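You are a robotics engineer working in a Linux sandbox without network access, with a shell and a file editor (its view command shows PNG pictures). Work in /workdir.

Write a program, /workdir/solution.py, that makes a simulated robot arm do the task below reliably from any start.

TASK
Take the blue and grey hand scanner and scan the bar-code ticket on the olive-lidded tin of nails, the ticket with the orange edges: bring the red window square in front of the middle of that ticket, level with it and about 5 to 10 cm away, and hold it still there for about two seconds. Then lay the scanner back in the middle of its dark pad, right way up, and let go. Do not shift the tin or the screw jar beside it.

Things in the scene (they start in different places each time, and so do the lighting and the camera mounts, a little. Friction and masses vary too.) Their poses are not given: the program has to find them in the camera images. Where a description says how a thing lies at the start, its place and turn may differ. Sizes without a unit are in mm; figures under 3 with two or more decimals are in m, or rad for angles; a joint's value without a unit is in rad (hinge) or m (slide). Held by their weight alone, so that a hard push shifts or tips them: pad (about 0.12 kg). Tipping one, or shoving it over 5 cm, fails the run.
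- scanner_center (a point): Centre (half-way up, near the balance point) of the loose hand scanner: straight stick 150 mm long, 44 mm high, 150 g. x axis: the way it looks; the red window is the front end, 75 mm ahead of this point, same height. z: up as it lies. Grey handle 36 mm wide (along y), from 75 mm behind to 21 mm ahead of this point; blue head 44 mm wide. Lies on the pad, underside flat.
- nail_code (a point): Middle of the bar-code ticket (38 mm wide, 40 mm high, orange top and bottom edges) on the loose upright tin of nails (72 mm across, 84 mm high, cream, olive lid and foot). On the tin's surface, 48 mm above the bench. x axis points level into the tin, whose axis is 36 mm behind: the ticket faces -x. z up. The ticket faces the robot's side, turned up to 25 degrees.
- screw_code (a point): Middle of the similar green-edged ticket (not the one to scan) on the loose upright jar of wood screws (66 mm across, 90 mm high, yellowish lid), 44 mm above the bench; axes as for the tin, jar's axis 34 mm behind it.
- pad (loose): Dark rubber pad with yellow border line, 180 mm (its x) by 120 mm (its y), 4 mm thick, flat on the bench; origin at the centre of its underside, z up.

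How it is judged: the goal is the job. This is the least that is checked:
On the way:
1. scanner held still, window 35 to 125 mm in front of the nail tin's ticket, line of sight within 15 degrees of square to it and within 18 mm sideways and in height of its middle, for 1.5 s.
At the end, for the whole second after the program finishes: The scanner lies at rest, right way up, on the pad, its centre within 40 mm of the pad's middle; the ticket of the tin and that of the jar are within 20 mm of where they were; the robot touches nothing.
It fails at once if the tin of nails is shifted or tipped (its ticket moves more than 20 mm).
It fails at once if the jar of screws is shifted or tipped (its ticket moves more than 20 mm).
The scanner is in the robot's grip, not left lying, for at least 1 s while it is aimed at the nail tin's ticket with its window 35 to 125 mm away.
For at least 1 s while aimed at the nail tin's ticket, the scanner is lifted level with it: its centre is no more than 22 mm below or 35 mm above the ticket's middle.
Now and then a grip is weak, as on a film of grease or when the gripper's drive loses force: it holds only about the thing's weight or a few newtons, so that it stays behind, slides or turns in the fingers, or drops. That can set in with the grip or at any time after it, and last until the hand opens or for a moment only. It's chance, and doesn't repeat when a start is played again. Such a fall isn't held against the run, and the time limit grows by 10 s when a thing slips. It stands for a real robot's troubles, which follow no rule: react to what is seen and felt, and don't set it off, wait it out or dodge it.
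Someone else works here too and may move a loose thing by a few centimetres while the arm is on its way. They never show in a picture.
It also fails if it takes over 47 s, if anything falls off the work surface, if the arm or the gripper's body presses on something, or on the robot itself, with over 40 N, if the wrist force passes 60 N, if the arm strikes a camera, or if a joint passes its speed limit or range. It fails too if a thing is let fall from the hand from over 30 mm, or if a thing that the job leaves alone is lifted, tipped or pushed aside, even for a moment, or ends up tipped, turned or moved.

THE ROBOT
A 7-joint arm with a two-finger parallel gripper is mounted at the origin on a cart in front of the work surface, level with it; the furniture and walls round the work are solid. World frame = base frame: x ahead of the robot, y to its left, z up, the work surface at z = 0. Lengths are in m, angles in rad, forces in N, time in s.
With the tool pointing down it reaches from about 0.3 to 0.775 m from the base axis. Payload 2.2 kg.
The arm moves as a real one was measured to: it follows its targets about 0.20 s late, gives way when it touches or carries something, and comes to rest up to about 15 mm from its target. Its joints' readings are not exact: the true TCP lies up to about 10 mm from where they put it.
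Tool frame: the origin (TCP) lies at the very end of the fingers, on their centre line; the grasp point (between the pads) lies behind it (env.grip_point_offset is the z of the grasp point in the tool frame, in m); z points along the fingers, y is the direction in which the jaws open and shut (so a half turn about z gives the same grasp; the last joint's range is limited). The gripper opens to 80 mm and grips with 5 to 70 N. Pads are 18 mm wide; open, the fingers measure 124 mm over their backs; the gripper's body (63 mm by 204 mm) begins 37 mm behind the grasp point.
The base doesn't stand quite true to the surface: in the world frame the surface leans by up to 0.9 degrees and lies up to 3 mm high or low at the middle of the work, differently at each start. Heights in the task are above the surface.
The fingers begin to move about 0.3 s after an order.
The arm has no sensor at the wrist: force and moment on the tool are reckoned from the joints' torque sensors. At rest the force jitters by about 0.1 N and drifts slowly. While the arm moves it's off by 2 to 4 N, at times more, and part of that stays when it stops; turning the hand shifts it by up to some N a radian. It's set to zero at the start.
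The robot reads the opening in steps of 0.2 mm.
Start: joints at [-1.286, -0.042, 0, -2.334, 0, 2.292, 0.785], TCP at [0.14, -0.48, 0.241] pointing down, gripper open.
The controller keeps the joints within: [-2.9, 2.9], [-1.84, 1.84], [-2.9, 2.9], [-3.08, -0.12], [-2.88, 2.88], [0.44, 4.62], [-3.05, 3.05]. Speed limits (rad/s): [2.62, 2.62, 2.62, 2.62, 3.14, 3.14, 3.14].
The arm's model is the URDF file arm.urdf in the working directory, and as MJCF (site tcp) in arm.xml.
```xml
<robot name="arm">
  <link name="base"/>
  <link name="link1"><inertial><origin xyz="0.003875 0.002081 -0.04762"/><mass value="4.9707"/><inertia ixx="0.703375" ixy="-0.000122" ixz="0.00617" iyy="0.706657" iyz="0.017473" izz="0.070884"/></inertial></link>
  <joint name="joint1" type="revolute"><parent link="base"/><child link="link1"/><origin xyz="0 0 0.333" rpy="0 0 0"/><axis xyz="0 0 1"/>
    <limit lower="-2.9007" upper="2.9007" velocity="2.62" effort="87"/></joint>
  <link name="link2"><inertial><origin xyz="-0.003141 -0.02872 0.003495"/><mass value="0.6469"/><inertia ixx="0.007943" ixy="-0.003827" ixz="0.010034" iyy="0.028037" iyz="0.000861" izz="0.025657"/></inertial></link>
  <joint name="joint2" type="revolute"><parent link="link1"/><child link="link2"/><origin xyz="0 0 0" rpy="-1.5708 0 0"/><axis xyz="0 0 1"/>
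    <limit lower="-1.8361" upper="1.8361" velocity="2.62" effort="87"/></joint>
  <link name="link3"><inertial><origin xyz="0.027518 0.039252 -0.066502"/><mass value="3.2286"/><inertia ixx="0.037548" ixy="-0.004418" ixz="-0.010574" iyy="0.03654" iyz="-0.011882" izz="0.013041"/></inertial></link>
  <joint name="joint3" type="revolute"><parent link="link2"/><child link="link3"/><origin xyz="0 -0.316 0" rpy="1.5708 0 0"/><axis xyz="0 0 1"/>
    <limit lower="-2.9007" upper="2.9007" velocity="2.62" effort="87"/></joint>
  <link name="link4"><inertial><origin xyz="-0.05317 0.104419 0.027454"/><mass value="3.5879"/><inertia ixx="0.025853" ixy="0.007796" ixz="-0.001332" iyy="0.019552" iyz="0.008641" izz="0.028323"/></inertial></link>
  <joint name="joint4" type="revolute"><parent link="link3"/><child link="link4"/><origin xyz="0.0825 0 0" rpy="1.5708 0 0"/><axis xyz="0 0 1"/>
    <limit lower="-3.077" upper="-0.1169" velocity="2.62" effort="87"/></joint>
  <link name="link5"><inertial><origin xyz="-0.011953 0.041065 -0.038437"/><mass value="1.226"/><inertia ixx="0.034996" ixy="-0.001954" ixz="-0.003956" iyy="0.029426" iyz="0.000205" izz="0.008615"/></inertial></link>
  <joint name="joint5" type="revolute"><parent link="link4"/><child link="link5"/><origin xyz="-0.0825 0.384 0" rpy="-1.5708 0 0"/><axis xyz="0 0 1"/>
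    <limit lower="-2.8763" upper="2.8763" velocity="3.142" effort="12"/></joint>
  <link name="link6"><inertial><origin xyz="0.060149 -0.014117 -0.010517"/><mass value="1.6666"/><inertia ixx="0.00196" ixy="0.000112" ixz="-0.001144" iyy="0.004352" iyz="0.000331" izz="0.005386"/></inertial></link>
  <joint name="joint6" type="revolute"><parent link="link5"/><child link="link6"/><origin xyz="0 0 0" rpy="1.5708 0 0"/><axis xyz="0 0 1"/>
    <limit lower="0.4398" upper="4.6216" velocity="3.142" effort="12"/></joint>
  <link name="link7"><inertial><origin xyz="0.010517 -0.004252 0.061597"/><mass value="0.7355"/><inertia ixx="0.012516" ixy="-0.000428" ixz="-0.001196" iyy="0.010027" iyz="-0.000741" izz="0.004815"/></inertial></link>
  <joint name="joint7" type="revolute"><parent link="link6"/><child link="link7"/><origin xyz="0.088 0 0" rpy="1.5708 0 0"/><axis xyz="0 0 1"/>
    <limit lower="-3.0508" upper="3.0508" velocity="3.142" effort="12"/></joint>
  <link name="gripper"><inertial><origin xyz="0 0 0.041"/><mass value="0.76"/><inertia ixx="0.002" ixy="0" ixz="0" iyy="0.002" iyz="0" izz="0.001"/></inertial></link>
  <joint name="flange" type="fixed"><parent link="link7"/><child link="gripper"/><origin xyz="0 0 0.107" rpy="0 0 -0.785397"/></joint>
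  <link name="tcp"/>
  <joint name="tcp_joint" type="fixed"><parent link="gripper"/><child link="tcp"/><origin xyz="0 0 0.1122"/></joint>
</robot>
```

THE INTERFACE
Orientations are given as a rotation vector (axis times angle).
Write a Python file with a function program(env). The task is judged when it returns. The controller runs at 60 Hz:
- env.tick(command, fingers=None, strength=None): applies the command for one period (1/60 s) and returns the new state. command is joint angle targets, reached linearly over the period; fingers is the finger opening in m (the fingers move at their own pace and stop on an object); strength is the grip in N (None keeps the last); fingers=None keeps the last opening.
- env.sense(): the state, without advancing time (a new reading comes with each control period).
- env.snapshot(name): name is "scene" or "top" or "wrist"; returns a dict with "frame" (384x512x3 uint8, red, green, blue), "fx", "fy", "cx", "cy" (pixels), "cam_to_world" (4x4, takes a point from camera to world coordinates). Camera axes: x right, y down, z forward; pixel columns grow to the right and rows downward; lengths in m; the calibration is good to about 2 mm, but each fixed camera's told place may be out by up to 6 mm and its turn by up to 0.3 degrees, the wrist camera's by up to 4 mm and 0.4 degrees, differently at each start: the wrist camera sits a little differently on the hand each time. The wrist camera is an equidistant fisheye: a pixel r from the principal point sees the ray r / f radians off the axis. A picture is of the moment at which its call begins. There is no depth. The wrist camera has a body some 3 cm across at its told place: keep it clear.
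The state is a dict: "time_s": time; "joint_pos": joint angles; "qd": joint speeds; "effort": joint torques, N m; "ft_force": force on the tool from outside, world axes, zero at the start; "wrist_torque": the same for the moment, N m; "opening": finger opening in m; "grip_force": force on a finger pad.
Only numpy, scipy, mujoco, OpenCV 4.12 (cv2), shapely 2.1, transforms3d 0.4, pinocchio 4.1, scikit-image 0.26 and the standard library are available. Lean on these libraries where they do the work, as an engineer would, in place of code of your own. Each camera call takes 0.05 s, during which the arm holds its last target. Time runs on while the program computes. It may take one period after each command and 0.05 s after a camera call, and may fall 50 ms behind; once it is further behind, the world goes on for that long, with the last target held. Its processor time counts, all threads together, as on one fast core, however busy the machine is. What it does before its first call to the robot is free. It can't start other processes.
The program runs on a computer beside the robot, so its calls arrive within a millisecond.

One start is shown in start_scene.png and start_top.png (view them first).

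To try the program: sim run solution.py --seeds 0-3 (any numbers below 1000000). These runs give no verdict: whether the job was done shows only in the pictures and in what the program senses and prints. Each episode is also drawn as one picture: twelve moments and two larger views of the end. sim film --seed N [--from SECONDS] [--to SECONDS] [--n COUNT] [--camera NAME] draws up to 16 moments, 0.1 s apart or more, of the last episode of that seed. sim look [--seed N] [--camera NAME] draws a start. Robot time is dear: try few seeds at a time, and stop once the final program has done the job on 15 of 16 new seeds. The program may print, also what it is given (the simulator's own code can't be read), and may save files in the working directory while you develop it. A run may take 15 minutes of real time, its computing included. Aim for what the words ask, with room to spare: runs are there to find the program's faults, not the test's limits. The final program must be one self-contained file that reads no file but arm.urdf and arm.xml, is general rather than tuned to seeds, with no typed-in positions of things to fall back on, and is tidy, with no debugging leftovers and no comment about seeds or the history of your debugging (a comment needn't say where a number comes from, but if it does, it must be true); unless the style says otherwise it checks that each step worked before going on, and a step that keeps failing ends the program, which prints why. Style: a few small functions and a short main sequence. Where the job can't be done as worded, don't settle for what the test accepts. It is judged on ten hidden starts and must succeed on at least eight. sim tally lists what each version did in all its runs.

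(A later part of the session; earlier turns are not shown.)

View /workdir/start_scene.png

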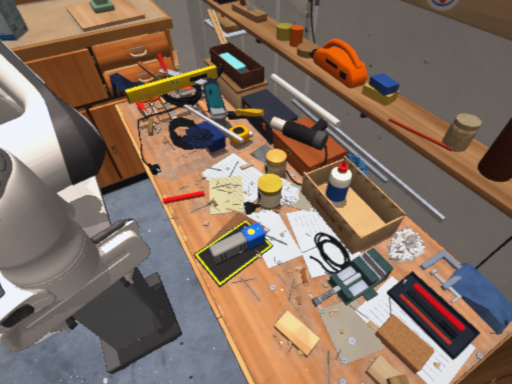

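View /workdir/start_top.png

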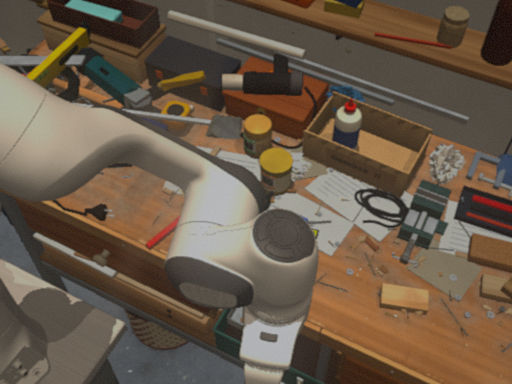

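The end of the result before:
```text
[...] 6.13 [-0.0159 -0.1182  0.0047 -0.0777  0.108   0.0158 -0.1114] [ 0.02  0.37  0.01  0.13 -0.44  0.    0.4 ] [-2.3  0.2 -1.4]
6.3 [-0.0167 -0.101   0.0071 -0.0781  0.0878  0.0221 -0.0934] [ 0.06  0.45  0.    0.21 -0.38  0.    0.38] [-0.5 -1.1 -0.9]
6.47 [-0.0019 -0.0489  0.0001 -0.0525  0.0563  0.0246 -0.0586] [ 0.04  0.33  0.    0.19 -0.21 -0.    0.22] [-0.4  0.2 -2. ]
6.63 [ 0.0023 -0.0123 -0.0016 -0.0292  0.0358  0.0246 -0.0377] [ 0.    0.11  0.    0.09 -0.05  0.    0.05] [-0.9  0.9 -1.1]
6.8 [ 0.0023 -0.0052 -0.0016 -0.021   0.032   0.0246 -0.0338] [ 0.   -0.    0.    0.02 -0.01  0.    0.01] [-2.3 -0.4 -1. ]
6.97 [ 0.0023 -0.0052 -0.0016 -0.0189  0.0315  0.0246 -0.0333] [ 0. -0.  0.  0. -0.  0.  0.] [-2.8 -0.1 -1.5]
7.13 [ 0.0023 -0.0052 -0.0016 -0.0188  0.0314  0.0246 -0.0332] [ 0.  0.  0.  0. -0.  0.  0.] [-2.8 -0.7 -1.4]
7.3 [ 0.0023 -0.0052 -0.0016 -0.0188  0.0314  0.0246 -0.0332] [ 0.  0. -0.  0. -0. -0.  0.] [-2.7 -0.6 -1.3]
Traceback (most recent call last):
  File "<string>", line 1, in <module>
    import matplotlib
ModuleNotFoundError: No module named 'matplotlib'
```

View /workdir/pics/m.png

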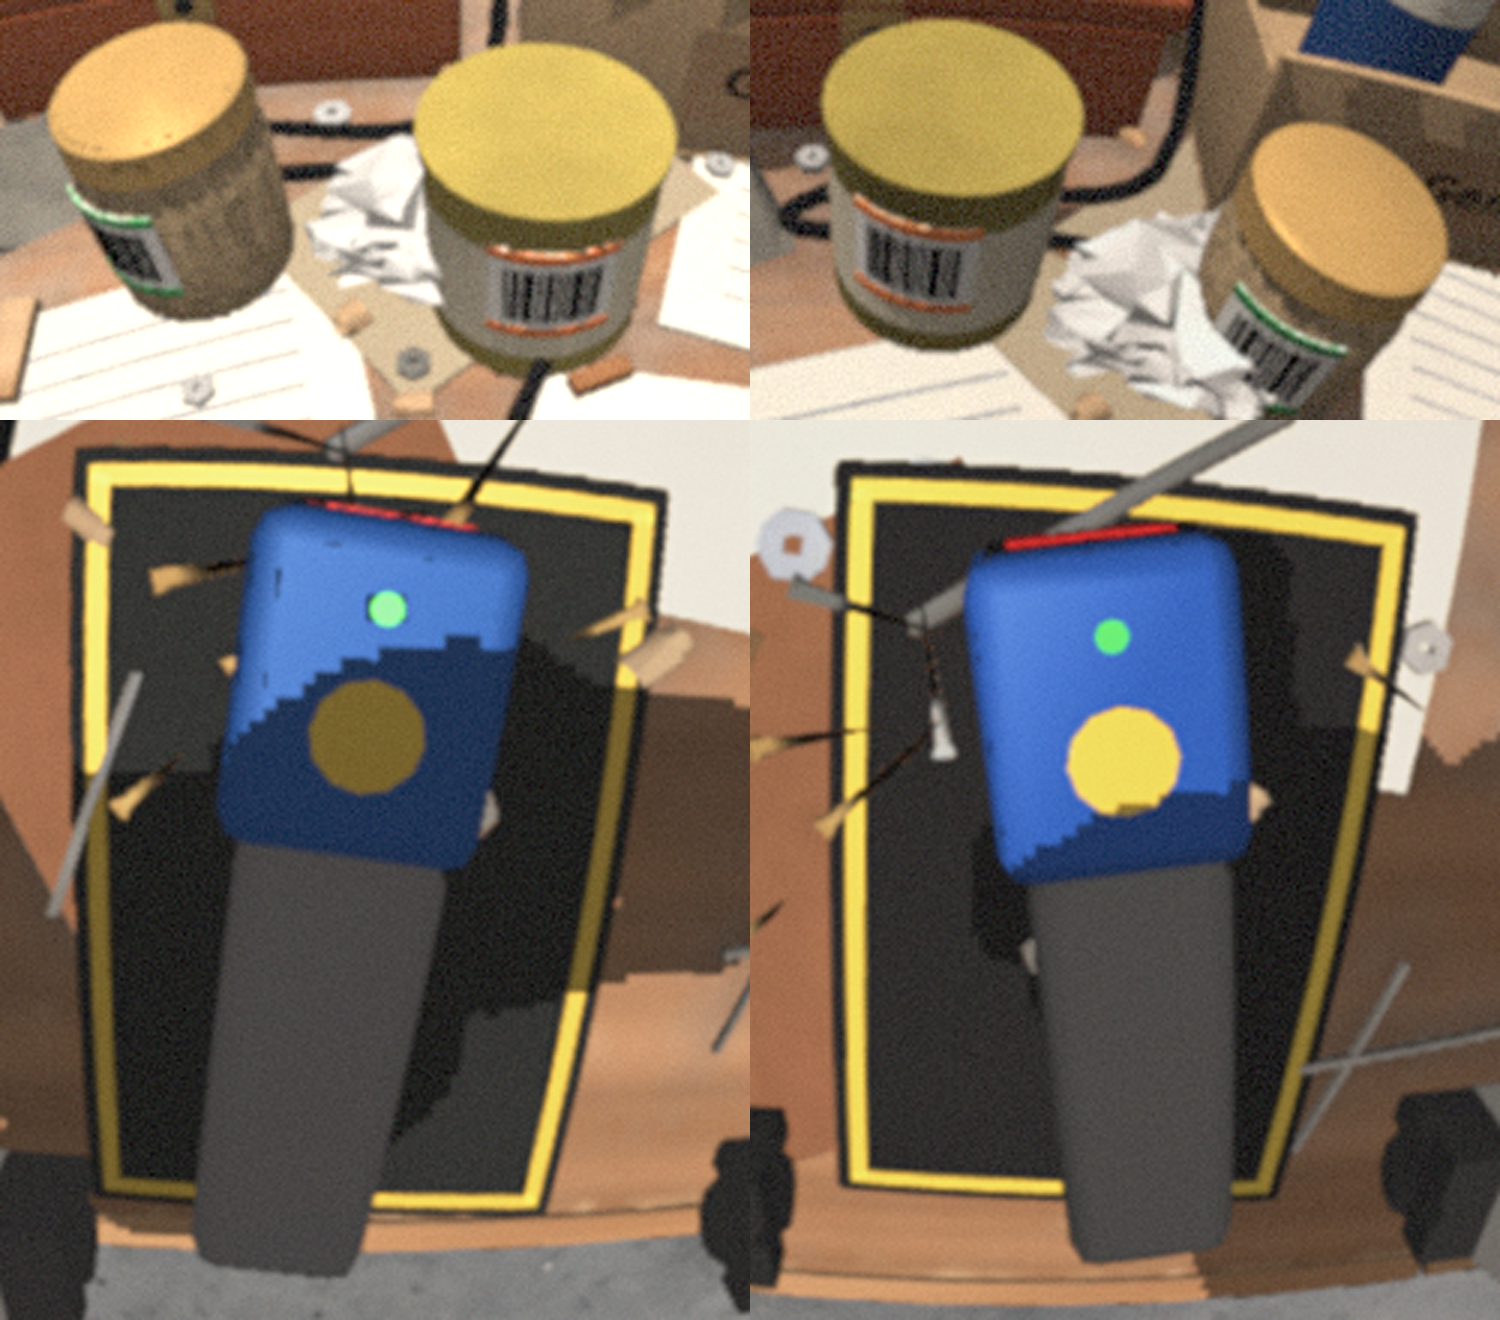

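```bash
cd /workdir; cat > dev/a2.py <<'E'
import pickle,cv2,numpy as np,sys
from scipy.optimize import least_squares
np.set_printoptions(precision=4,suppress=True,linewidth=160)
A=[pickle.load(open(f'data/p1_{k}.pkl','rb'))[0] for k in range(2)]
def project(s,P,fish=True):
    T=s['cam_to_world']; p=(P-T[:3,3])@T[:3,:3]; r=np.hypot(p[...,0],p[...,1])+1e-9
    k=np.arctan2(r,p[...,2])/r if fish else 1/p[...,2]
    return p[...,:2]*k[...,None]*[s['fx'],s['fy']]+[s['cx'],s['cy']]
def ortho(s,c,h,st):
    g=np.arange(-h,h+1e-9,st); X,Y=np.meshgrid(g,g); P=np.dstack([X,Y,0*X])+c
    return cv2.remap(s['frame'],project(s,P).astype(np.float32),None,cv2.INTER_CUBIC)
def marks(s):
    f=cv2.GaussianBlur(s['frame'].astype(np.float32),(0,0),1); m=((f[...,2]-f[...,0])/(f[...,2]+f[...,0]+10)>0.22).astype(np.uint8)
    cs,h=cv2.findContours(m,cv2.RETR_CCOMP,cv2.CHAIN_APPROX_NONE); out=[]
    for c,hh in zip(cs,h[0]):
        M=cv2.moments(c)
        if hh[3]>=0 and M['m00']>15 and cv2.contourArea(cs[hh[3]])>1500: out.append((M['m00'],M['m10']/M['m00'],M['m01']/M['m00']))
    return np.array(sorted(out)[::-1])
ims=[]
for sh in A:
    ms=[marks(d['wrist']) for d in sh[2:]]; print(ms)
    P=[]
    for i in range(2):
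        r=least_squares(lambda p:np.concatenate([project(d['wrist'],p)-m[i,1:] for d,m in zip(sh[2:],ms)]),[.45,-.37,.05]); P.append(r.x); print(r.x,r.fun)
    print('dist',np.linalg.norm(P[0]-P[1]))
    c=P[0]+(P[0]-P[1])/np.linalg.norm(P[0]-P[1])*0.04
    ims.append(np.hstack([ortho(sh[2]['wrist'],np.r_[c[:2],P[0][2]-.045],.11,.0004),ortho(sh[3]['wrist'],np.r_[c[:2],P[0][2]-.045],.11,.0004),ortho(sh[3]['wrist'],np.r_[c[:2],P[0][2]],.11,.0004)]))
cv2.imwrite('pics/m.png',np.vstack(ims)[...,::-1])
E
python3 dev/a2.py
```

View /workdir/pics/m.png

```text
[array([[552.5   , 272.9351, 148.6169],
       [ 45.    , 276.5333, 123.0778]]), array([[1359.5   ,  281.8574,  145.2172],
       [ 129.    ,  288.5388,  102.5078]])]
[ 0.4561 -0.3579  0.0396] [-1.9612  0.339   1.2061 -0.1906]
[ 0.4771 -0.3611  0.0342] [-1.7485  0.5401  1.0687 -0.313 ]
dist 0.021914354039442203
[array([[520.    , 288.9404, 163.    ],
       [ 26.    , 285.7436, 137.609 ]]), array([[1247.5   ,  304.1121,  173.4977],
       [  91.    ,  300.0586,  131.6154]])]
[ 0.4866 -0.3914  0.0449] [-2.2974  0.5605  1.4236 -0.3008]
[ 0.5069 -0.3889  0.0421] [-2.2749  0.6574  1.3778 -0.3609]
dist 0.020632573282533404
```

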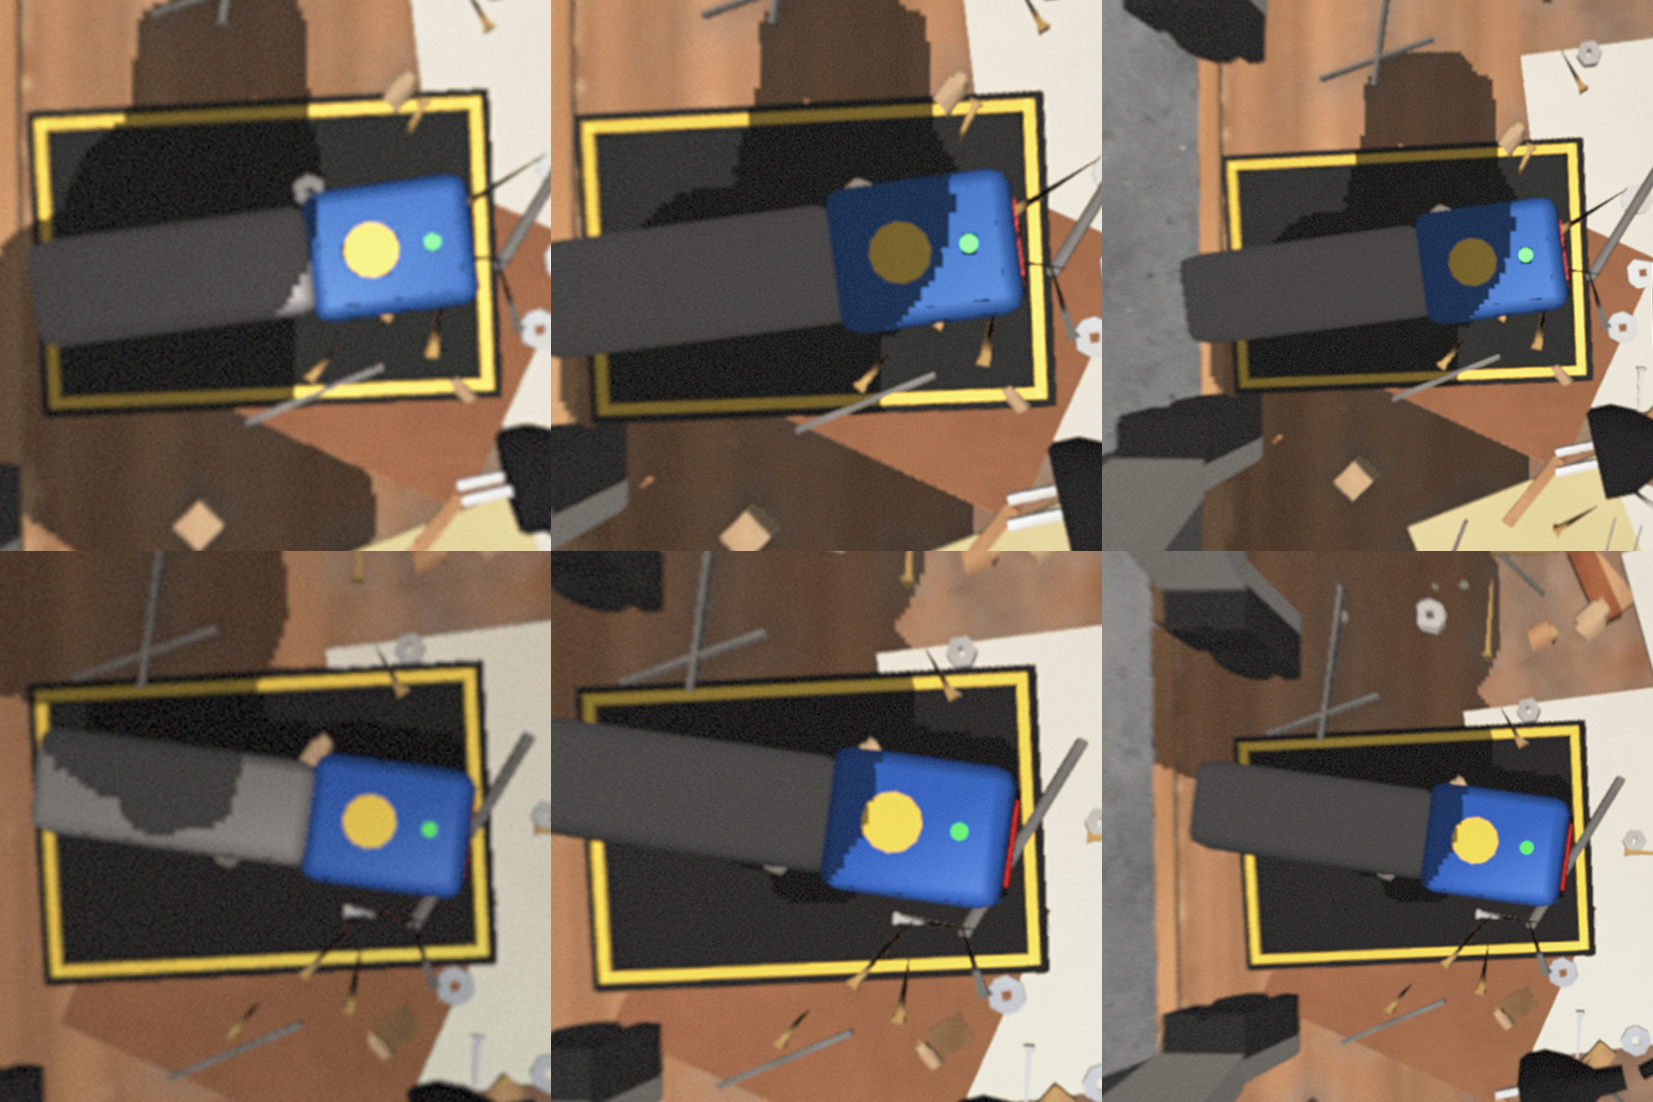

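```bash
cd /workdir; cat > dev/a3.py <<'E'
import pickle,cv2,numpy as np,sys
np.set_printoptions(precision=4,suppress=True,linewidth=160)
A=[pickle.load(open(f'data/p1_{k}.pkl','rb'))[0] for k in range(2)]
S=pickle.load(open('data/p0.pkl','rb'))['scene']
def project(s,P,fish=True):
    T=s['cam_to_world']; p=(P-T[:3,3])@T[:3,:3]; r=np.hypot(p[...,0],p[...,1])+1e-9
    k=np.arctan2(r,p[...,2])/r if fish else 1/p[...,2]
    return p[...,:2]*k[...,None]*[s['fx'],s['fy']]+[s['cx'],s['cy']]
# rough calibration of the look pictures: align each to the calibrated one
ref=cv2.cvtColor(S['frame'],cv2.COLOR_RGB2GRAY); sift=cv2.SIFT_create(); k0,d0=sift.detectAndCompute(ref,None)
import subprocess,os
out=[]
for s in range(2,50):
    p=f'data/look_scene_{s}.png'
    if not os.path.exists(p):
        f=subprocess.check_output(['sim','look','--seed',str(s)]).decode().split()[-1]; os.rename(f,p)
    im=cv2.imread(p)[...,::-1].copy(); k,d=sift.detectAndCompute(cv2.cvtColor(im,cv2.COLOR_RGB2GRAY),None)
    m=[a for a,b in cv2.BFMatcher().knnMatch(d,d0,k=2) if a.distance<.75*b.distance]
    P0=np.float32([k0[a.trainIdx].pt for a in m]); P=np.float32([k[a.queryIdx].pt for a in m])
    d3=np.c_[(P0-[S['cx'],S['cy']])/S['fx'],np.ones(len(P0))]@S['cam_to_world'][:3,:3].T; o=S['cam_to_world'][:3,3]; W=o+d3*(-o[2]/d3[:,2:])
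    ok=(W[:,0]>.34)&(W[:,0]<.85)&(abs(W[:,1]+.3)<.6)
    K=np.array([[S['fx'],0,S['cx']],[0,S['fy'],S['cy']],[0,0,1]]); _,r,t,inl=cv2.solvePnPRansac(W[ok],P[ok],K,None,reprojectionError=2)
    T=np.eye(4); T[:3,:3]=cv2.Rodrigues(r)[0]; T[:3,3]=t.ravel(); T=np.linalg.inv(T)
    out.append(dict(S,frame=im,cam_to_world=T,fisheye=False,seed=s))
pickle.dump(out,open('data/looks.pkl','wb'))
X,Y=np.meshgrid(np.arange(.25,.85,.002),np.arange(-.7,.3,.002),indexing='ij')
ims=[]
for s in out[:8:2]:
    v=cv2.remap(s['frame'],project(s,np.dstack([X,Y,0*X+.084]),False).astype(np.float32),None,cv2.INTER_LINEAR)
    r,g,b=v.astype(np.float32).transpose(2,0,1)
    f1=np.minimum(r,g)-b; f2=f1/(r+g+b+60)
    g3=lambda f:np.dstack([np.clip(f,0,255).astype(np.uint8)]*3)
    ims.append(np.hstack([v,g3(f1*1.7),g3(f2*900)]))
cv2.imwrite('pics/m.png',np.vstack(ims)[...,::-1])
E
python3 dev/a3.py
```

View /workdir/pics/m.png

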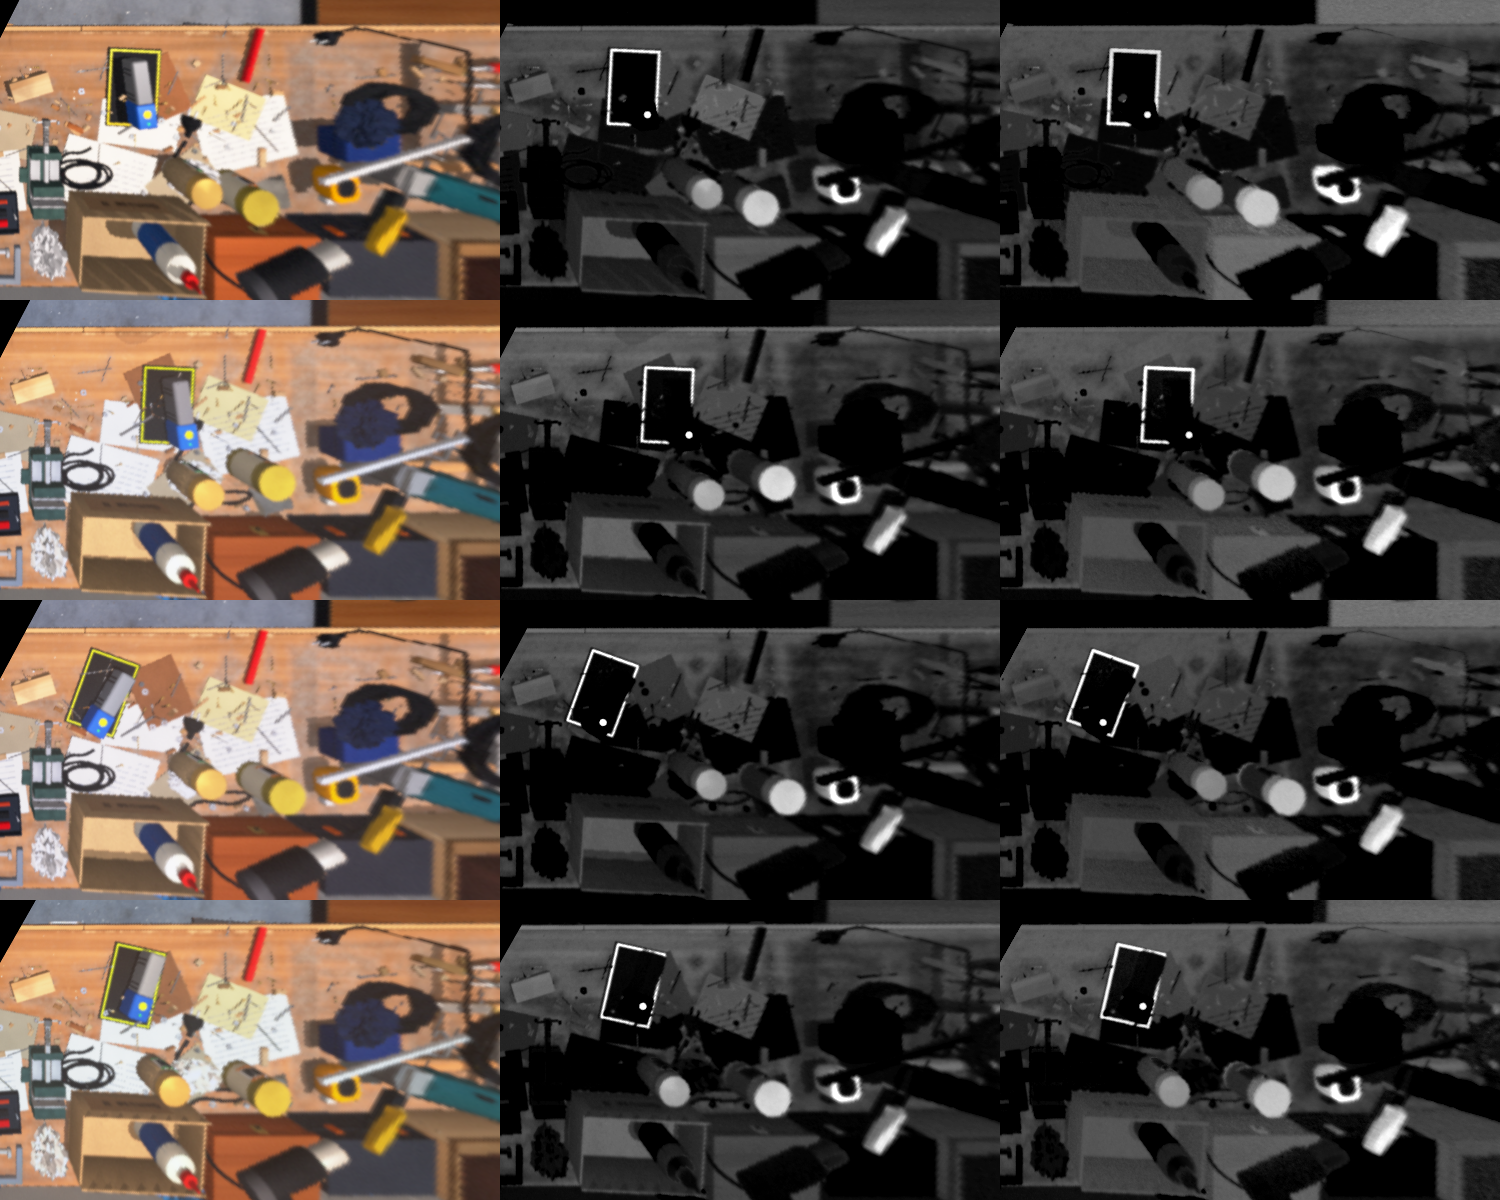

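```bash
cd /workdir; cat > solution.py <<'E'
"""Scan the ticket on the tin of nails with the hand scanner, then lay the scanner on its pad.

The scene camera finds and keeps track of the pad, the tin and the jar. The wrist camera measures
the ticket and the scanner, and watches the scanner in the fingers. Poses are 4x4 matrices.
"""
import cv2
import mujoco
import numpy as np
from scipy.optimize import least_squares
from scipy.spatial.transform import Rotation
from shapely import MultiPoint, LineString

cv2.setNumThreads(1)

RATE = 60
ATTEMPTS = 4

# The things (m).
PAD_TOP, PAD_LINE = 0.004, (0.085, 0.055)       # height; half sides of the yellow line
TIN_LID, JAR_LID = (0.037, 0.084), (0.032, 0.090)     # radius, height
TIN_RADIUS, TICKET_HEIGHT, TICKET_HALF = 0.036, 0.048, (0.019, 0.020)
SCANNER_HALF_LENGTH, SCANNER_HALF_HEIGHT, HANDLE_WIDTH = 0.075, 0.022, 0.036
MARKS = np.array([[0.040, 0, 0.023], [0.060, 0, 0.023]])    # button and lamp on the scanner's head

# The job.
STAND_OFF, HOLD_TIME = 0.075, 2.2
OPEN, GRIP_FORCE = 0.08, 45
SLIP_PIXELS, STILL_PIXELS = 10, 2.5             # shift of the marks in the wrist picture
MOVED = 0.012                                   # a thing this far from its place has been moved

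# The arm.
REACH = 0.8
POSTURE = np.array([0, 0, 1, 0, 0.3, 0, 0])     # how hard each joint is drawn towards zero
FRICTION = np.array([0.015, 0.006, 0.015, 0.015, 0.032, 0.022, 0.031])  # rad a joint stops short
JOINT_SPEED = 1.7


class Setback(Exception):
    """A step did not work and may be tried again."""


class Contact(Setback):
    """The hand met something."""


# ---------------------------------------------------------------- poses

def pose(position=(0, 0, 0), yaw=0.0, pitch=0.0, roll=0.0):
    T = np.eye(4)
    T[:3, :3] = Rotation.from_euler("ZYX", [yaw, pitch, roll]).as_matrix()
    T[:3, 3] = position
    return T


def raised(T, height):
    return pose((0, 0, height)) @ T


def heading(T):
    return np.arctan2(T[1, 0], T[0, 0])


def twist(A, B):
    """Shift and rotation vector, in world axes, that take pose A to pose B."""
    return np.r_[B[:3, 3] - A[:3, 3], cv2.Rodrigues(B[:3, :3] @ A[:3, :3].T)[0].ravel()]


def gap(A, B):
    """Level distance between two poses."""
    return np.linalg.norm(A[:2, 3] - B[:2, 3])


def line(A, B, back=0.0):
    """Poses along the way from A to B, bowed towards the robot by `back`."""
    step, way = twist(A, B), []
    for u in np.linspace(0, 1, 25):
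        T = pose(A[:3, 3] + u * step[:3] - [back * np.sin(np.pi * u), 0, 0])
        T[:3, :3] = cv2.Rodrigues(u * step[3:])[0] @ A[:3, :3]
        way.append(T)
    return way


# ---------------------------------------------------------------- arm

class Arm:
    """Smooth moves of the tool, with the joints' friction made up for."""

    def __init__(self, env):
        self.model = mujoco.MjModel.from_xml_path("arm.xml")
        self.data = mujoco.MjData(self.model)
        self.env = env
        self.state = env.sense()
        self.q = np.array(self.state["joint_pos"])
        self.trim = np.zeros(7)

    def fk(self, q):
        self.data.qpos[:] = q
        mujoco.mj_kinematics(self.model, self.data)
        T = np.eye(4)
        T[:3, :3], T[:3, 3] = self.data.site_xmat[0].reshape(3, 3), self.data.site_xpos[0]
        return T

    def ik(self, goal, q, relax):
        """Joints for a pose close to that of q; `relax` draws the spare freedom to the posture."""
        J = np.zeros((6, 7))
        for pull in (relax, 0, 0):
            error = twist(self.fk(q), goal)
            mujoco.mj_comPos(self.model, self.data)
            mujoco.mj_jacSite(self.model, self.data, J[:3], J[3:], 0)
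            drift = -pull * POSTURE * q
            q = q + drift + J.T @ np.linalg.solve(J @ J.T + 1e-6 * np.eye(6), error - J @ drift)
        low, high = self.model.jnt_range.T
        if np.any(q < low + 0.08) or np.any(q > high - 0.08) or gap(self.fk(q), goal) > 0.002:
            raise Setback("the pose is out of the arm's reach")
        return q

    @property
    def tool(self):
        return self.fk(self.state["joint_pos"])

    @property
    def target(self):
        return self.fk(self.q)

    def wait(self, seconds, **fingers):
        for _ in range(round(seconds * RATE)):
            self.state = self.env.tick(self.q + self.trim, **fingers)

    def picture(self, camera):
        shot = dict(self.env.snapshot(camera), fisheye=camera == "wrist")
        self.state = self.env.sense()
        return shot

    def move(self, goal, speed=0.3, back=0.0, watch=None, guard=20.0, exact=True):
        """Go to `goal`, calling `watch` now and then; stop at a force of `guard` newtons."""
        way = line(self.target, goal, back)
        stride = np.linalg.norm(np.diff([T[:3, 3] for T in way], axis=0), axis=1).mean()
        joints = [self.q]
        for T in way[1:]:
            joints.append(self.ik(T, joints[-1], relax=10 * stride))
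        joints = np.array(joints)
        pace = max(stride / speed, np.abs(np.diff(joints, axis=0)).max() / JOINT_SPEED)
        ticks = round(RATE * max(0.5, np.pi / 2 * pace * (len(way) - 1)))
        at_rest = np.array(self.state["ft_force"])
        for k in range(1, ticks + RATE):
            u = (1 - np.cos(np.pi * min(k / ticks, 1))) / 2
            q = np.array([np.interp(u, np.linspace(0, 1, len(way)), j) for j in joints.T])
            self.trim = np.clip(self.trim + 3 * (q - self.q), -FRICTION, FRICTION)
            self.q = q
            self.wait(1 / RATE)
            if np.linalg.norm(self.state["ft_force"] - at_rest) > guard:
                self.q, self.trim = np.array(self.state["joint_pos"]), np.zeros(7)
                raise Contact("the hand met something")
            if watch and k % 18 == 0:
                watch()
            if k > ticks + 8 and np.abs(self.state["qd"]).max() < 0.03:
                break
        if exact:
            self.correct()

    def correct(self):
        """Push the joints the rest of the way to their targets."""
        for _ in range(2):
            error = twist(self.tool, self.target)
            if np.linalg.norm(error[:3]) < 0.003 and np.linalg.norm(error[3:]) < 0.02:
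                return
            self.trim = self.trim + self.q - self.state["joint_pos"]
            self.wait(0.4)

    def fingers(self, opening):
        """Open or shut the fingers and wait until they have stopped."""
        self.wait(0.45, fingers=opening, strength=GRIP_FORCE)
        for _ in range(15):
            before = self.state["opening"]
            self.wait(0.1)
            if abs(self.state["opening"] - before) < 0.0005:
                break
        return self.state["opening"]


# ---------------------------------------------------------------- vision

def project(shot, points):
    T = shot["cam_to_world"]
    p = (points - T[:3, 3]) @ T[:3, :3]
    radius = np.hypot(p[..., 0], p[..., 1]) + 1e-9
    scale = np.arctan2(radius, p[..., 2]) / radius if shot["fisheye"] else 1 / p[..., 2]
    return p[..., :2] * scale[..., None] * [shot["fx"], shot["fy"]] + [shot["cx"], shot["cy"]]


def colours(shot, x, y, z):
    """Red, green and blue that the picture shows at a grid of world points."""
    pixels = project(shot, np.dstack(np.broadcast_arrays(x, y, z))).astype(np.float32)
    return cv2.split(cv2.remap(shot["frame"], pixels, None, cv2.INTER_LINEAR).astype(np.float32))


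def grid(half, step):
    ticks = np.arange(-round(half / step), round(half / step) + 1) * step
    return np.meshgrid(ticks, ticks, indexing="ij")


def best_match(image, template, mask):
    """Best correlation of a template, and how many cells off the image's middle it lies."""
    scores = cv2.matchTemplate(image, template.astype(np.float32), cv2.TM_CCOEFF_NORMED,
                               mask=mask.astype(np.float32))
    scores[~(np.abs(scores) < 1)] = 0
    cell = np.unravel_index(scores.argmax(), scores.shape)
    return scores[cell], cell - (np.array(scores.shape) - 1) / 2


def find_pad(shot, near, span, step, turns):
    """Score and pose of the pad's yellow border line within `span` of a pose."""
    x, y = grid(span + 0.11, step)
    r, g, b = colours(shot, near[0, 3] + x, near[1, 3] + y, near[2, 3] + PAD_TOP)
    yellow = np.maximum(np.minimum(r, g) - b, 0) / (r + g + b + 60)
    x, y = grid(0.11, step)
    found = []
    for yaw in heading(near) + np.radians(turns):
        along, across = x * np.cos(yaw) + y * np.sin(yaw), y * np.cos(yaw) - x * np.sin(yaw)
        outside = np.maximum(abs(along) - PAD_LINE[0], abs(across) - PAD_LINE[1])
        score, cell = best_match(yellow, np.exp(-(outside / 0.004) ** 2), abs(outside + 0.004) < 0.012)
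        found.append((score, pose(near[:3, 3] + np.r_[cell * step, 0], yaw)))
    return max(found, key=lambda f: f[0])


def find_lid(shot, lid, near, span, step, avoid=None):
    """Score and foot pose of the container with a round yellow lid within `span` of a pose."""
    radius, height = lid
    x, y = grid(span + radius + 0.01, step)
    x, y = near[0, 3] + x, near[1, 3] + y
    r, g, b = colours(shot, x, y, near[2, 3] + height)
    yellow = np.maximum(np.minimum(r, g) - b, 0) + np.float32(1e-2) * g
    if avoid is not None:
        yellow[np.hypot(x - avoid[0, 3], y - avoid[1, 3]) < 0.04] = np.median(yellow)
    outside = np.hypot(*grid(radius + 0.01, step)) - radius
    score, cell = best_match(yellow, -np.tanh(outside / 0.002), outside < 0.01)
    return score, pose(near[:3, 3] + np.r_[cell * step, 0])


def olive(shot, container):
    """How far a lid's colour is from orange-yellow towards olive."""
    x, y = grid(0.018, 0.003)
    r, g, b = map(np.median, colours(shot, container[0, 3] + x, container[1, 3] + y, TIN_LID[1]))
    return (g - b) / (r - b + 1)


def find_ticket(shot, tin):
    """Score and pose of the orange-edged ticket, sought on the tin's unrolled wall."""
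    step = 0.0005
    view = np.arctan2(*(tin[:2, 3] - shot["cam_to_world"][:2, 3])[::-1])
    arc, up = np.meshgrid(np.arange(-96, 97) * step, np.arange(-60, 61) * step, indexing="ij")
    yaw, wall = view + arc / TIN_RADIUS, TIN_RADIUS + 0.001
    r, g, b = colours(shot, tin[0, 3] - wall * np.cos(yaw), tin[1, 3] - wall * np.sin(yaw),
                      tin[2, 3] + TICKET_HEIGHT + up)
    orange = np.clip((r - g) / (r + g + b + 30), 0, 0.15)
    arc, up = grid(0.025, step)
    edges = (abs(arc) < TICKET_HALF[0]) & (abs(abs(up) - TICKET_HALF[1] + 0.002) < 0.002)
    score, cell = best_match(orange, edges, abs(up) < 0.024)
    return score, tin @ pose(yaw=view + cell[0] * step / TIN_RADIUS) @ pose((-TIN_RADIUS, 0, TICKET_HEIGHT))


def find_marks(shot):
    """Pixels of the button and the lamp: the two round holes in the scanner's blue head."""
    r, _, b = cv2.split(cv2.GaussianBlur(shot["frame"], (5, 5), 1).astype(np.float32))
    blue = ((b - r) > 0.22 * (b + r + 10)).astype(np.uint8)
    outlines, tree = cv2.findContours(blue, cv2.RETR_CCOMP, cv2.CHAIN_APPROX_NONE)
    holes = {}
    for outline, links in zip(outlines, tree[0] if outlines else []):
        m = cv2.moments(outline)
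        if links[3] >= 0 and m["m00"] > max(12, 0.5 * np.pi * cv2.minEnclosingCircle(outline)[1] ** 2):
            holes.setdefault(links[3], []).append((m["m00"], m["m10"] / m["m00"], m["m01"] / m["m00"]))
    for found in sorted(holes.values(), key=max, reverse=True):
        button, *others = np.array(sorted(found, reverse=True))
        for lamp in others:
            if 1.7 < np.linalg.norm(lamp[1:] - button[1:]) / np.sqrt(button[0] / np.pi) < 2.7:
                return np.array([button[1:], lamp[1:]])
    raise Setback("the top of the scanner's head is not in sight")


def find_scanner(shot):
    """Pose of the scanner, lying flat under the wrist camera."""
    marks = find_marks(shot)

    def misfit(p):
        T = pose(p[:3], p[3])
        return (project(shot, MARKS @ T[:3, :3].T + T[:3, 3]) - marks).ravel()

    right, down = marks[1] - marks[0]
    ahead = shot["cam_to_world"][:3, :3] @ [right, down, 0]
    guess = [*shot["cam_to_world"][:2, 3], SCANNER_HALF_HEIGHT, np.arctan2(ahead[1], ahead[0])]
    fit = least_squares(misfit, guess, method="lm").x
    return pose(fit[:3], fit[3])


class Bench:
    """Where the scene camera last saw the pad, the tin and the jar."""

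    def __init__(self, arm):
        self.arm = arm
        self.offset = None      # from the scene camera's pad to the wrist camera's
        shot, ahead = arm.picture("scene"), pose((REACH / 2, 0, 0))
        pad_score, self.pad = find_pad(shot, ahead, REACH, 0.005, np.arange(-90, 90, 6))
        tin_score, self.tin = find_lid(shot, TIN_LID, ahead, REACH, 0.003)
        jar_score, self.jar = find_lid(shot, JAR_LID, ahead, REACH, 0.003, avoid=self.tin)
        if pad_score < 0.4 or min(tin_score, jar_score) < 0.7:
            raise Setback("the pad, the tin and the jar are not all in sight")
        if olive(shot, self.jar) > olive(shot, self.tin):
            self.tin, self.jar = self.jar, self.tin
        self.see_containers()
        self.see_pad()

    def see_containers(self):
        shot = self.arm.picture("scene")
        score, tin = find_lid(shot, TIN_LID, self.tin, 0.06, 0.0015, avoid=self.jar)
        self.tin = tin if score > 0.8 else self.tin
        score, jar = find_lid(shot, JAR_LID, self.jar, 0.06, 0.002, avoid=self.tin)
        self.jar = jar if score > 0.8 else self.jar

    def see_pad(self):
        score, pad = find_pad(self.arm.picture("scene"), self.pad, 0.06, 0.002, np.arange(-12, 13, 3))
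        self.pad = pad if score > 0.4 else self.pad

    def berth(self):
        """Pose of the scanner when it lies in the middle of the pad."""
        self.see_pad()
        T = raised(self.pad, PAD_TOP + SCANNER_HALF_HEIGHT)
        return T if self.offset is None else pose(self.offset) @ T
E
cat > dev/a4.py <<'E'
import pickle,sys,time; sys.path.insert(0,'.')
from solution import *
np.set_printoptions(precision=3,suppress=True,linewidth=160)
L=pickle.load(open('data/looks.pkl','rb'))
P=lambda T:np.r_[T[:3,3],np.degrees(heading(T))]
for s in L:
    t=time.process_time(); ahead=pose((.4,0,0))
    a,pad=find_pad(s,ahead,REACH,0.005,np.arange(-90,90,6)); t1=time.process_time()
    b,tin=find_lid(s,TIN_LID,ahead,REACH,0.003); c,jar=find_lid(s,JAR_LID,ahead,REACH,0.003,avoid=tin); t2=time.process_time()
    a2,pad=find_pad(s,pad,.06,.002,np.arange(-12,13,3)); t3=time.process_time()
    b2,_=find_lid(s,TIN_LID,tin,.06,.0015,jar); c2,_=find_lid(s,JAR_LID,jar,.06,.002,tin);t4=time.process_time()
    print(s['seed'],np.array([a,a2,b,b2,c,c2]),P(pad),P(tin)[:2],P(jar)[:2],np.array([olive(s,tin),olive(s,jar)]))
print(np.diff([t,t1,t2,t3,t4]))
for k in range(2):
    sh=pickle.load(open(f'data/p1_{k}.pkl','rb'))[0]
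    class A:
        def picture(self,c): return dict(sh[0][c],fisheye=False)
    B=Bench(A()); print(P(B.pad),P(B.tin),P(B.jar))
    w=dict(sh[1]['wrist'],fisheye=True)
    for dz in np.arange(-.016,.017,.004):
        sc,tin=find_lid(w,TIN_LID,raised(B.tin,dz),.05,.001); s2,tk=find_ticket(w,tin); print(round(dz,3),sc,P(tin),s2,P(tk))
    for d in sh[2:]:
        w=dict(d['wrist'],fisheye=True); print(P(find_scanner(w)),[(round(float(a),3),P(b)) for a,b in [find_pad(w,raised(B.pad,dz),.04,.002,np.arange(-6,7,2)) for dz in(-.005,0,.005)]])
E
OMP_NUM_THREADS=1 python3 dev/a4.py
```

```text
2 [0.622 0.719 0.961 0.97  0.933 0.939] [ 0.447 -0.385  0.    -3.   ] [ 0.664 -0.18 ] [ 0.634 -0.294] [0.784 0.66 ]
3 [0.572 0.722 0.951 0.961 0.939 0.943] [ 0.417 -0.35   0.    -3.   ] [ 0.619 -0.288] [ 0.64  -0.174] [0.788 0.647]
4 [0.537 0.68  0.958 0.964 0.954 0.954] [ 0.485 -0.313  0.    -3.   ] [ 0.616 -0.147] [ 0.637 -0.288] [0.821 0.732]
5 [0.51  0.676 0.956 0.956 0.923 0.926] [ 0.49  -0.408  0.    -3.   ] [ 0.571 -0.303] [ 0.631 -0.102] [0.844 0.776]
6 [0.591 0.73  0.963 0.963 0.929 0.935] [  0.455  -0.462   0.    -21.   ] [ 0.643 -0.126] [ 0.616 -0.285] [0.801 0.701]
7 [0.588 0.781 0.959 0.964 0.925 0.926] [ 0.422 -0.443  0.    -9.   ] [ 0.574 -0.354] [ 0.64  -0.099] [0.796 0.679]
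8 [0.721 0.795 0.968 0.968 0.948 0.948] [  0.442  -0.39    0.    -12.   ] [ 0.646 -0.156] [ 0.628 -0.357] [0.78  0.697]
9 [0.484 0.575 0.978 0.979 0.954 0.954] [  0.428  -0.355   0.    -21.   ] [ 0.637 -0.261] [ 0.664 -0.138] [0.803 0.683]
10 [0.42  0.488 0.955 0.957 0.935 0.935] [  0.416  -0.298   0.    -87.   ] [ 0.631 -0.15 ] [ 0.604 -0.369] [0.737 0.607]
11 [0.715 0.741 0.957 0.959 0.924 0.924] [ 0.522 -0.435  0.     6.   ] [ 0.625 -0.165] [ 0.604 -0.273] [0.766 0.613]
12 [0.778 0.841 0.954 0.963 0.921 0.934] [  0.43   -0.445   0.    -15.   ] [ 0.631 -0.324] [ 0.622 -0.165] [0.781 0.652]
13 [0.594 0.738 0.955 0.96  0.931 0.938] [  0.452  -0.368   0.    -18.   ] [ 0.628 -0.267] [ 0.619 -0.126] [0.787 0.632]
14 [0.615 0.701 0.957 0.959 0.917 0.918] [ 0.458 -0.328  0.     6.   ] [ 0.628 -0.297] [ 0.625 -0.129] [0.767 0.615]
15 [0.591 0.639 0.966 0.966 0.939 0.939] [ 0.46  -0.325  0.     3.   ] [ 0.631 -0.123] [ 0.634 -0.339] [0.825 0.743]
16 [0.471 0.568 0.959 0.961 0.953 0.953] [  0.527  -0.433   0.    -15.   ] [ 0.583 -0.318] [ 0.655 -0.195] [0.814 0.71 ]
17 [0.539 0.589 0.953 0.963 0.931 0.939] [  0.428  -0.353   0.    -18.   ] [ 0.643 -0.204] [ 0.625 -0.327] [0.738 0.623]
18 [0.641 0.661 0.973 0.976 0.943 0.944] [ 0.425 -0.395  0.    15.   ] [ 0.634 -0.27 ] [ 0.646 -0.111] [0.741 0.624]
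19 [0.678 0.792 0.949 0.958 0.837 0.832] [ 0.425 -0.413  0.    -3.   ] [ 0.625 -0.276] [ 0.634 -0.096] [0.779 0.626]
20 [0.643 0.766 0.889 0.889 0.83  0.835] [ 0.467 -0.375  0.    -9.   ] [ 0.625 -0.306] [ 0.64  -0.153] [0.786 0.619]
21 [0.773 0.768 0.953 0.957 0.936 0.942] [ 0.46 -0.39  0.   18.  ] [ 0.592 -0.171] [ 0.613 -0.273] [0.788 0.664]
22 [0.729 0.78  0.976 0.976 0.95  0.955] [ 0.447 -0.422  0.     0.   ] [ 0.634 -0.273] [ 0.661 -0.165] [0.791 0.679]
23 [0.811 0.859 0.958 0.967 0.921 0.921] [  0.437  -0.34    0.    -18.   ] [ 0.613 -0.126] [ 0.61  -0.276] [0.787 0.66 ]
24 [0.732 0.736 0.972 0.974 0.945 0.946] [ 0.49  -0.385  0.    18.   ] [ 0.631 -0.264] [ 0.619 -0.126] [0.87  0.811]
25 [0.679 0.779 0.957 0.96  0.918 0.918] [ 0.43  -0.417  0.    -6.   ] [ 0.634 -0.174] [ 0.613 -0.363] [0.76  0.614]
26 [0.643 0.684 0.96  0.96  0.947 0.951] [ 0.493 -0.335  0.    18.   ] [ 0.61  -0.165] [ 0.64  -0.276] [0.8   0.657]
27 [0.495 0.669 0.962 0.964 0.927 0.927] [ 0.527 -0.453  0.    15.   ] [ 0.637 -0.321] [ 0.61  -0.132] [0.766 0.643]
28 [0.76  0.778 0.965 0.972 0.915 0.921] [ 0.43  -0.418  0.    12.   ] [ 0.655 -0.153] [ 0.589 -0.342] [0.782 0.643]
29 [0.662 0.696 0.952 0.953 0.945 0.949] [ 0.498 -0.395  0.    18.   ] [ 0.598 -0.114] [ 0.574 -0.219] [0.76  0.636]
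30 [0.671 0.755 0.95  0.95  0.883 0.891] [ 0.473 -0.455  0.    15.   ] [ 0.622 -0.198] [ 0.613 -0.312] [0.788 0.642]
31 [0.705 0.766 0.965 0.974 0.942 0.944] [ 0.445 -0.388  0.     9.   ] [ 0.607 -0.384] [ 0.652 -0.159] [0.757 0.648]
32 [0.553 0.698 0.975 0.974 0.937 0.938] [ 0.47  -0.353  0.     3.   ] [ 0.634 -0.258] [ 0.613 -0.159] [0.873 0.776]
33 [0.687 0.858 0.957 0.965 0.899 0.9  ] [  0.447  -0.458   0.    -15.   ] [ 0.61  -0.273] [ 0.613 -0.168] [0.785 0.631]
34 [0.588 0.691 0.964 0.967 0.93  0.935] [ 0.432 -0.388  0.    12.   ] [ 0.637 -0.156] [ 0.595 -0.276] [0.762 0.647]
35 [0.634 0.72  0.955 0.963 0.937 0.937] [ 0.498 -0.413  0.    18.   ] [ 0.616 -0.285] [ 0.646 -0.117] [0.753 0.626]
36 [0.718 0.716 0.955 0.956 0.945 0.945] [ 0.49  -0.385  0.     6.   ] [ 0.622 -0.147] [ 0.637 -0.321] [0.8   0.709]
37 [0.596 0.702 0.97  0.97  0.941 0.941] [ 0.438 -0.353  0.    -9.   ] [ 0.61  -0.378] [ 0.616 -0.153] [0.776 0.656]
38 [0.562 0.762 0.959 0.959 0.941 0.945] [ 0.46  -0.397  0.     9.   ] [ 0.604 -0.204] [ 0.628 -0.321] [0.819 0.711]
39 [0.653 0.827 0.961 0.969 0.948 0.948] [  0.507  -0.402   0.    -12.   ] [ 0.625 -0.27 ] [ 0.661 -0.15 ] [0.764 0.647]
40 [0.807 0.811 0.955 0.96  0.939 0.941] [ 0.425 -0.43   0.     6.   ] [ 0.622 -0.327] [ 0.631 -0.15 ] [0.799 0.674]
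41 [0.609 0.7   0.825 0.825 0.922 0.929] [ 0.438 -0.367  0.    -6.   ] [ 0.622 -0.087] [ 0.616 -0.3  ] [0.734 0.602]
42 [0.707 0.729 0.967 0.967 0.931 0.932] [ 0.487 -0.415  0.     6.   ] [ 0.649 -0.207] [ 0.61  -0.306] [0.812 0.7  ]
43 [0.704 0.855 0.967 0.972 0.935 0.938] [ 0.455 -0.337  0.    -9.   ] [ 0.649 -0.231] [ 0.634 -0.363] [0.762 0.645]
44 [0.622 0.689 0.96  0.97  0.935 0.935] [ 0.425 -0.322  0.    18.   ] [ 0.631 -0.198] [ 0.625 -0.303] [0.763 0.634]
45 [0.57  0.711 0.91  0.92  0.917 0.917] [ 0.45  -0.423  0.     9.   ] [ 0.598 -0.114] [ 0.634 -0.33 ] [0.757 0.662]
46 [0.722 0.719 0.957 0.963 0.932 0.942] [ 0.44  -0.325  0.    12.   ] [ 0.619 -0.15 ] [ 0.643 -0.342] [0.755 0.63 ]
47 [0.658 0.753 0.937 0.953 0.938 0.94 ] [ 0.455 -0.428  0.     3.   ] [ 0.604 -0.102] [ 0.646 -0.33 ] [0.793 0.649]
48 [0.687 0.788 0.873 0.873 0.949 0.953] [ 0.44  -0.428  0.     0.   ] [ 0.619 -0.09 ] [ 0.634 -0.318] [0.767 0.655]
49 [0.619 0.639 0.965 0.965 0.947 0.948] [ 0.48  -0.378  0.    -6.   ] [ 0.589 -0.102] [ 0.637 -0.345] [0.786 0.662]
[0.613 0.129 0.042 0.008]
[ 0.413 -0.352  0.    -3.   ] [ 0.616 -0.288  0.     0.   ] [ 0.634 -0.174  0.     0.   ]
-0.016 0.90713465 [ 0.629 -0.295 -0.016  0.   ] 0.54285187 [ 0.593 -0.298  0.032  4.045]
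-0.012 0.94572103 [ 0.625 -0.294 -0.012  0.   ] 0.62578815 [ 0.589 -0.297  0.036  4.996]
-0.008 0.9708708 [ 0.621 -0.294 -0.008  0.   ] 0.70251185 [ 0.585 -0.297  0.04   4.078]
-0.004 0.9780379 [ 0.617 -0.293 -0.004  0.   ] 0.76286924 [ 0.581 -0.296  0.044  5.036]
0.0 0.9730934 [ 0.612 -0.293  0.     0.   ] 0.7782228 [ 0.576 -0.295  0.048  3.286]
0.004 0.95166254 [ 0.608 -0.293  0.004  0.   ] 0.73759127 [ 0.572 -0.294  0.052  2.357]
0.008 0.9219245 [ 0.603 -0.292  0.008  0.   ] 0.26827407 [ 0.567 -0.293  0.056  1.698]
0.012 0.89124763 [ 0.599 -0.292  0.012  0.   ] 0.048266307 [  0.571  -0.27    0.06  -38.23 ]
0.016 0.8610303 [ 0.594 -0.292  0.016  0.   ] 0.04957002 [  0.566  -0.27    0.064 -38.413]
[ 0.417 -0.354  0.028 -7.468] [(0.815, array([ 0.415, -0.36 , -0.005, -3.   ])), (0.809, array([ 0.415, -0.36 ,  0.   , -3.   ])), (0.687, array([ 0.415, -0.36 ,  0.005, -3.   ]))]
[ 0.418 -0.351  0.026 -7.393] [(0.753, array([ 0.415, -0.358, -0.005, -3.   ])), (0.754, array([ 0.417, -0.358,  0.   , -3.   ])), (0.53, array([ 0.415, -0.358,  0.005, -1.   ]))]
[ 0.442 -0.382  0.    -3.   ] [ 0.661 -0.174  0.     0.   ] [ 0.628 -0.288  0.     0.   ]
-0.016 0.9248636 [ 0.673 -0.188 -0.016  0.   ] 0.5206165 [  0.64   -0.175   0.032 -21.969]
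-0.012 0.95824856 [ 0.668 -0.187 -0.012  0.   ] 0.63328415 [  0.634  -0.175   0.036 -19.49 ]
-0.008 0.97776943 [ 0.664 -0.187 -0.008  0.   ] 0.70183575 [  0.63   -0.175   0.04  -19.64 ]
-0.004 0.98195624 [ 0.66  -0.186 -0.004  0.   ] 0.75824744 [  0.626  -0.175   0.044 -17.916]
0.0 0.9677152 [ 0.656 -0.186  0.     0.   ] 0.7815177 [  0.622  -0.174   0.048 -18.869]
0.004 0.9432681 [ 0.652 -0.185  0.004  0.   ] 0.757986 [  0.618  -0.174   0.052 -17.935]
0.008 0.9110069 [ 0.647 -0.184  0.008  0.   ] 0.28335336 [  0.612  -0.174   0.056 -15.444]
0.012 0.87579715 [ 0.642 -0.184  0.012  0.   ] 0.0020419264 [ 0.61  -0.201  0.06  28.91 ]
0.016 0.8414755 [ 0.638 -0.183  0.016  0.   ] 0.012211721 [ 0.607 -0.2    0.064 29.059]
[ 0.448 -0.398  0.027  7.7  ] [(0.846, array([ 0.442, -0.398, -0.005, -3.   ])), (0.823, array([ 0.442, -0.398,  0.   , -3.   ])), (0.727, array([ 0.444, -0.396,  0.005, -3.   ]))]
[ 0.449 -0.395  0.028  7.916] [(0.741, array([ 0.442, -0.396, -0.005, -3.   ])), (0.806, array([ 0.444, -0.394,  0.   , -3.   ])), (0.65, array([ 0.444, -0.394,  0.005, -3.   ]))]
```

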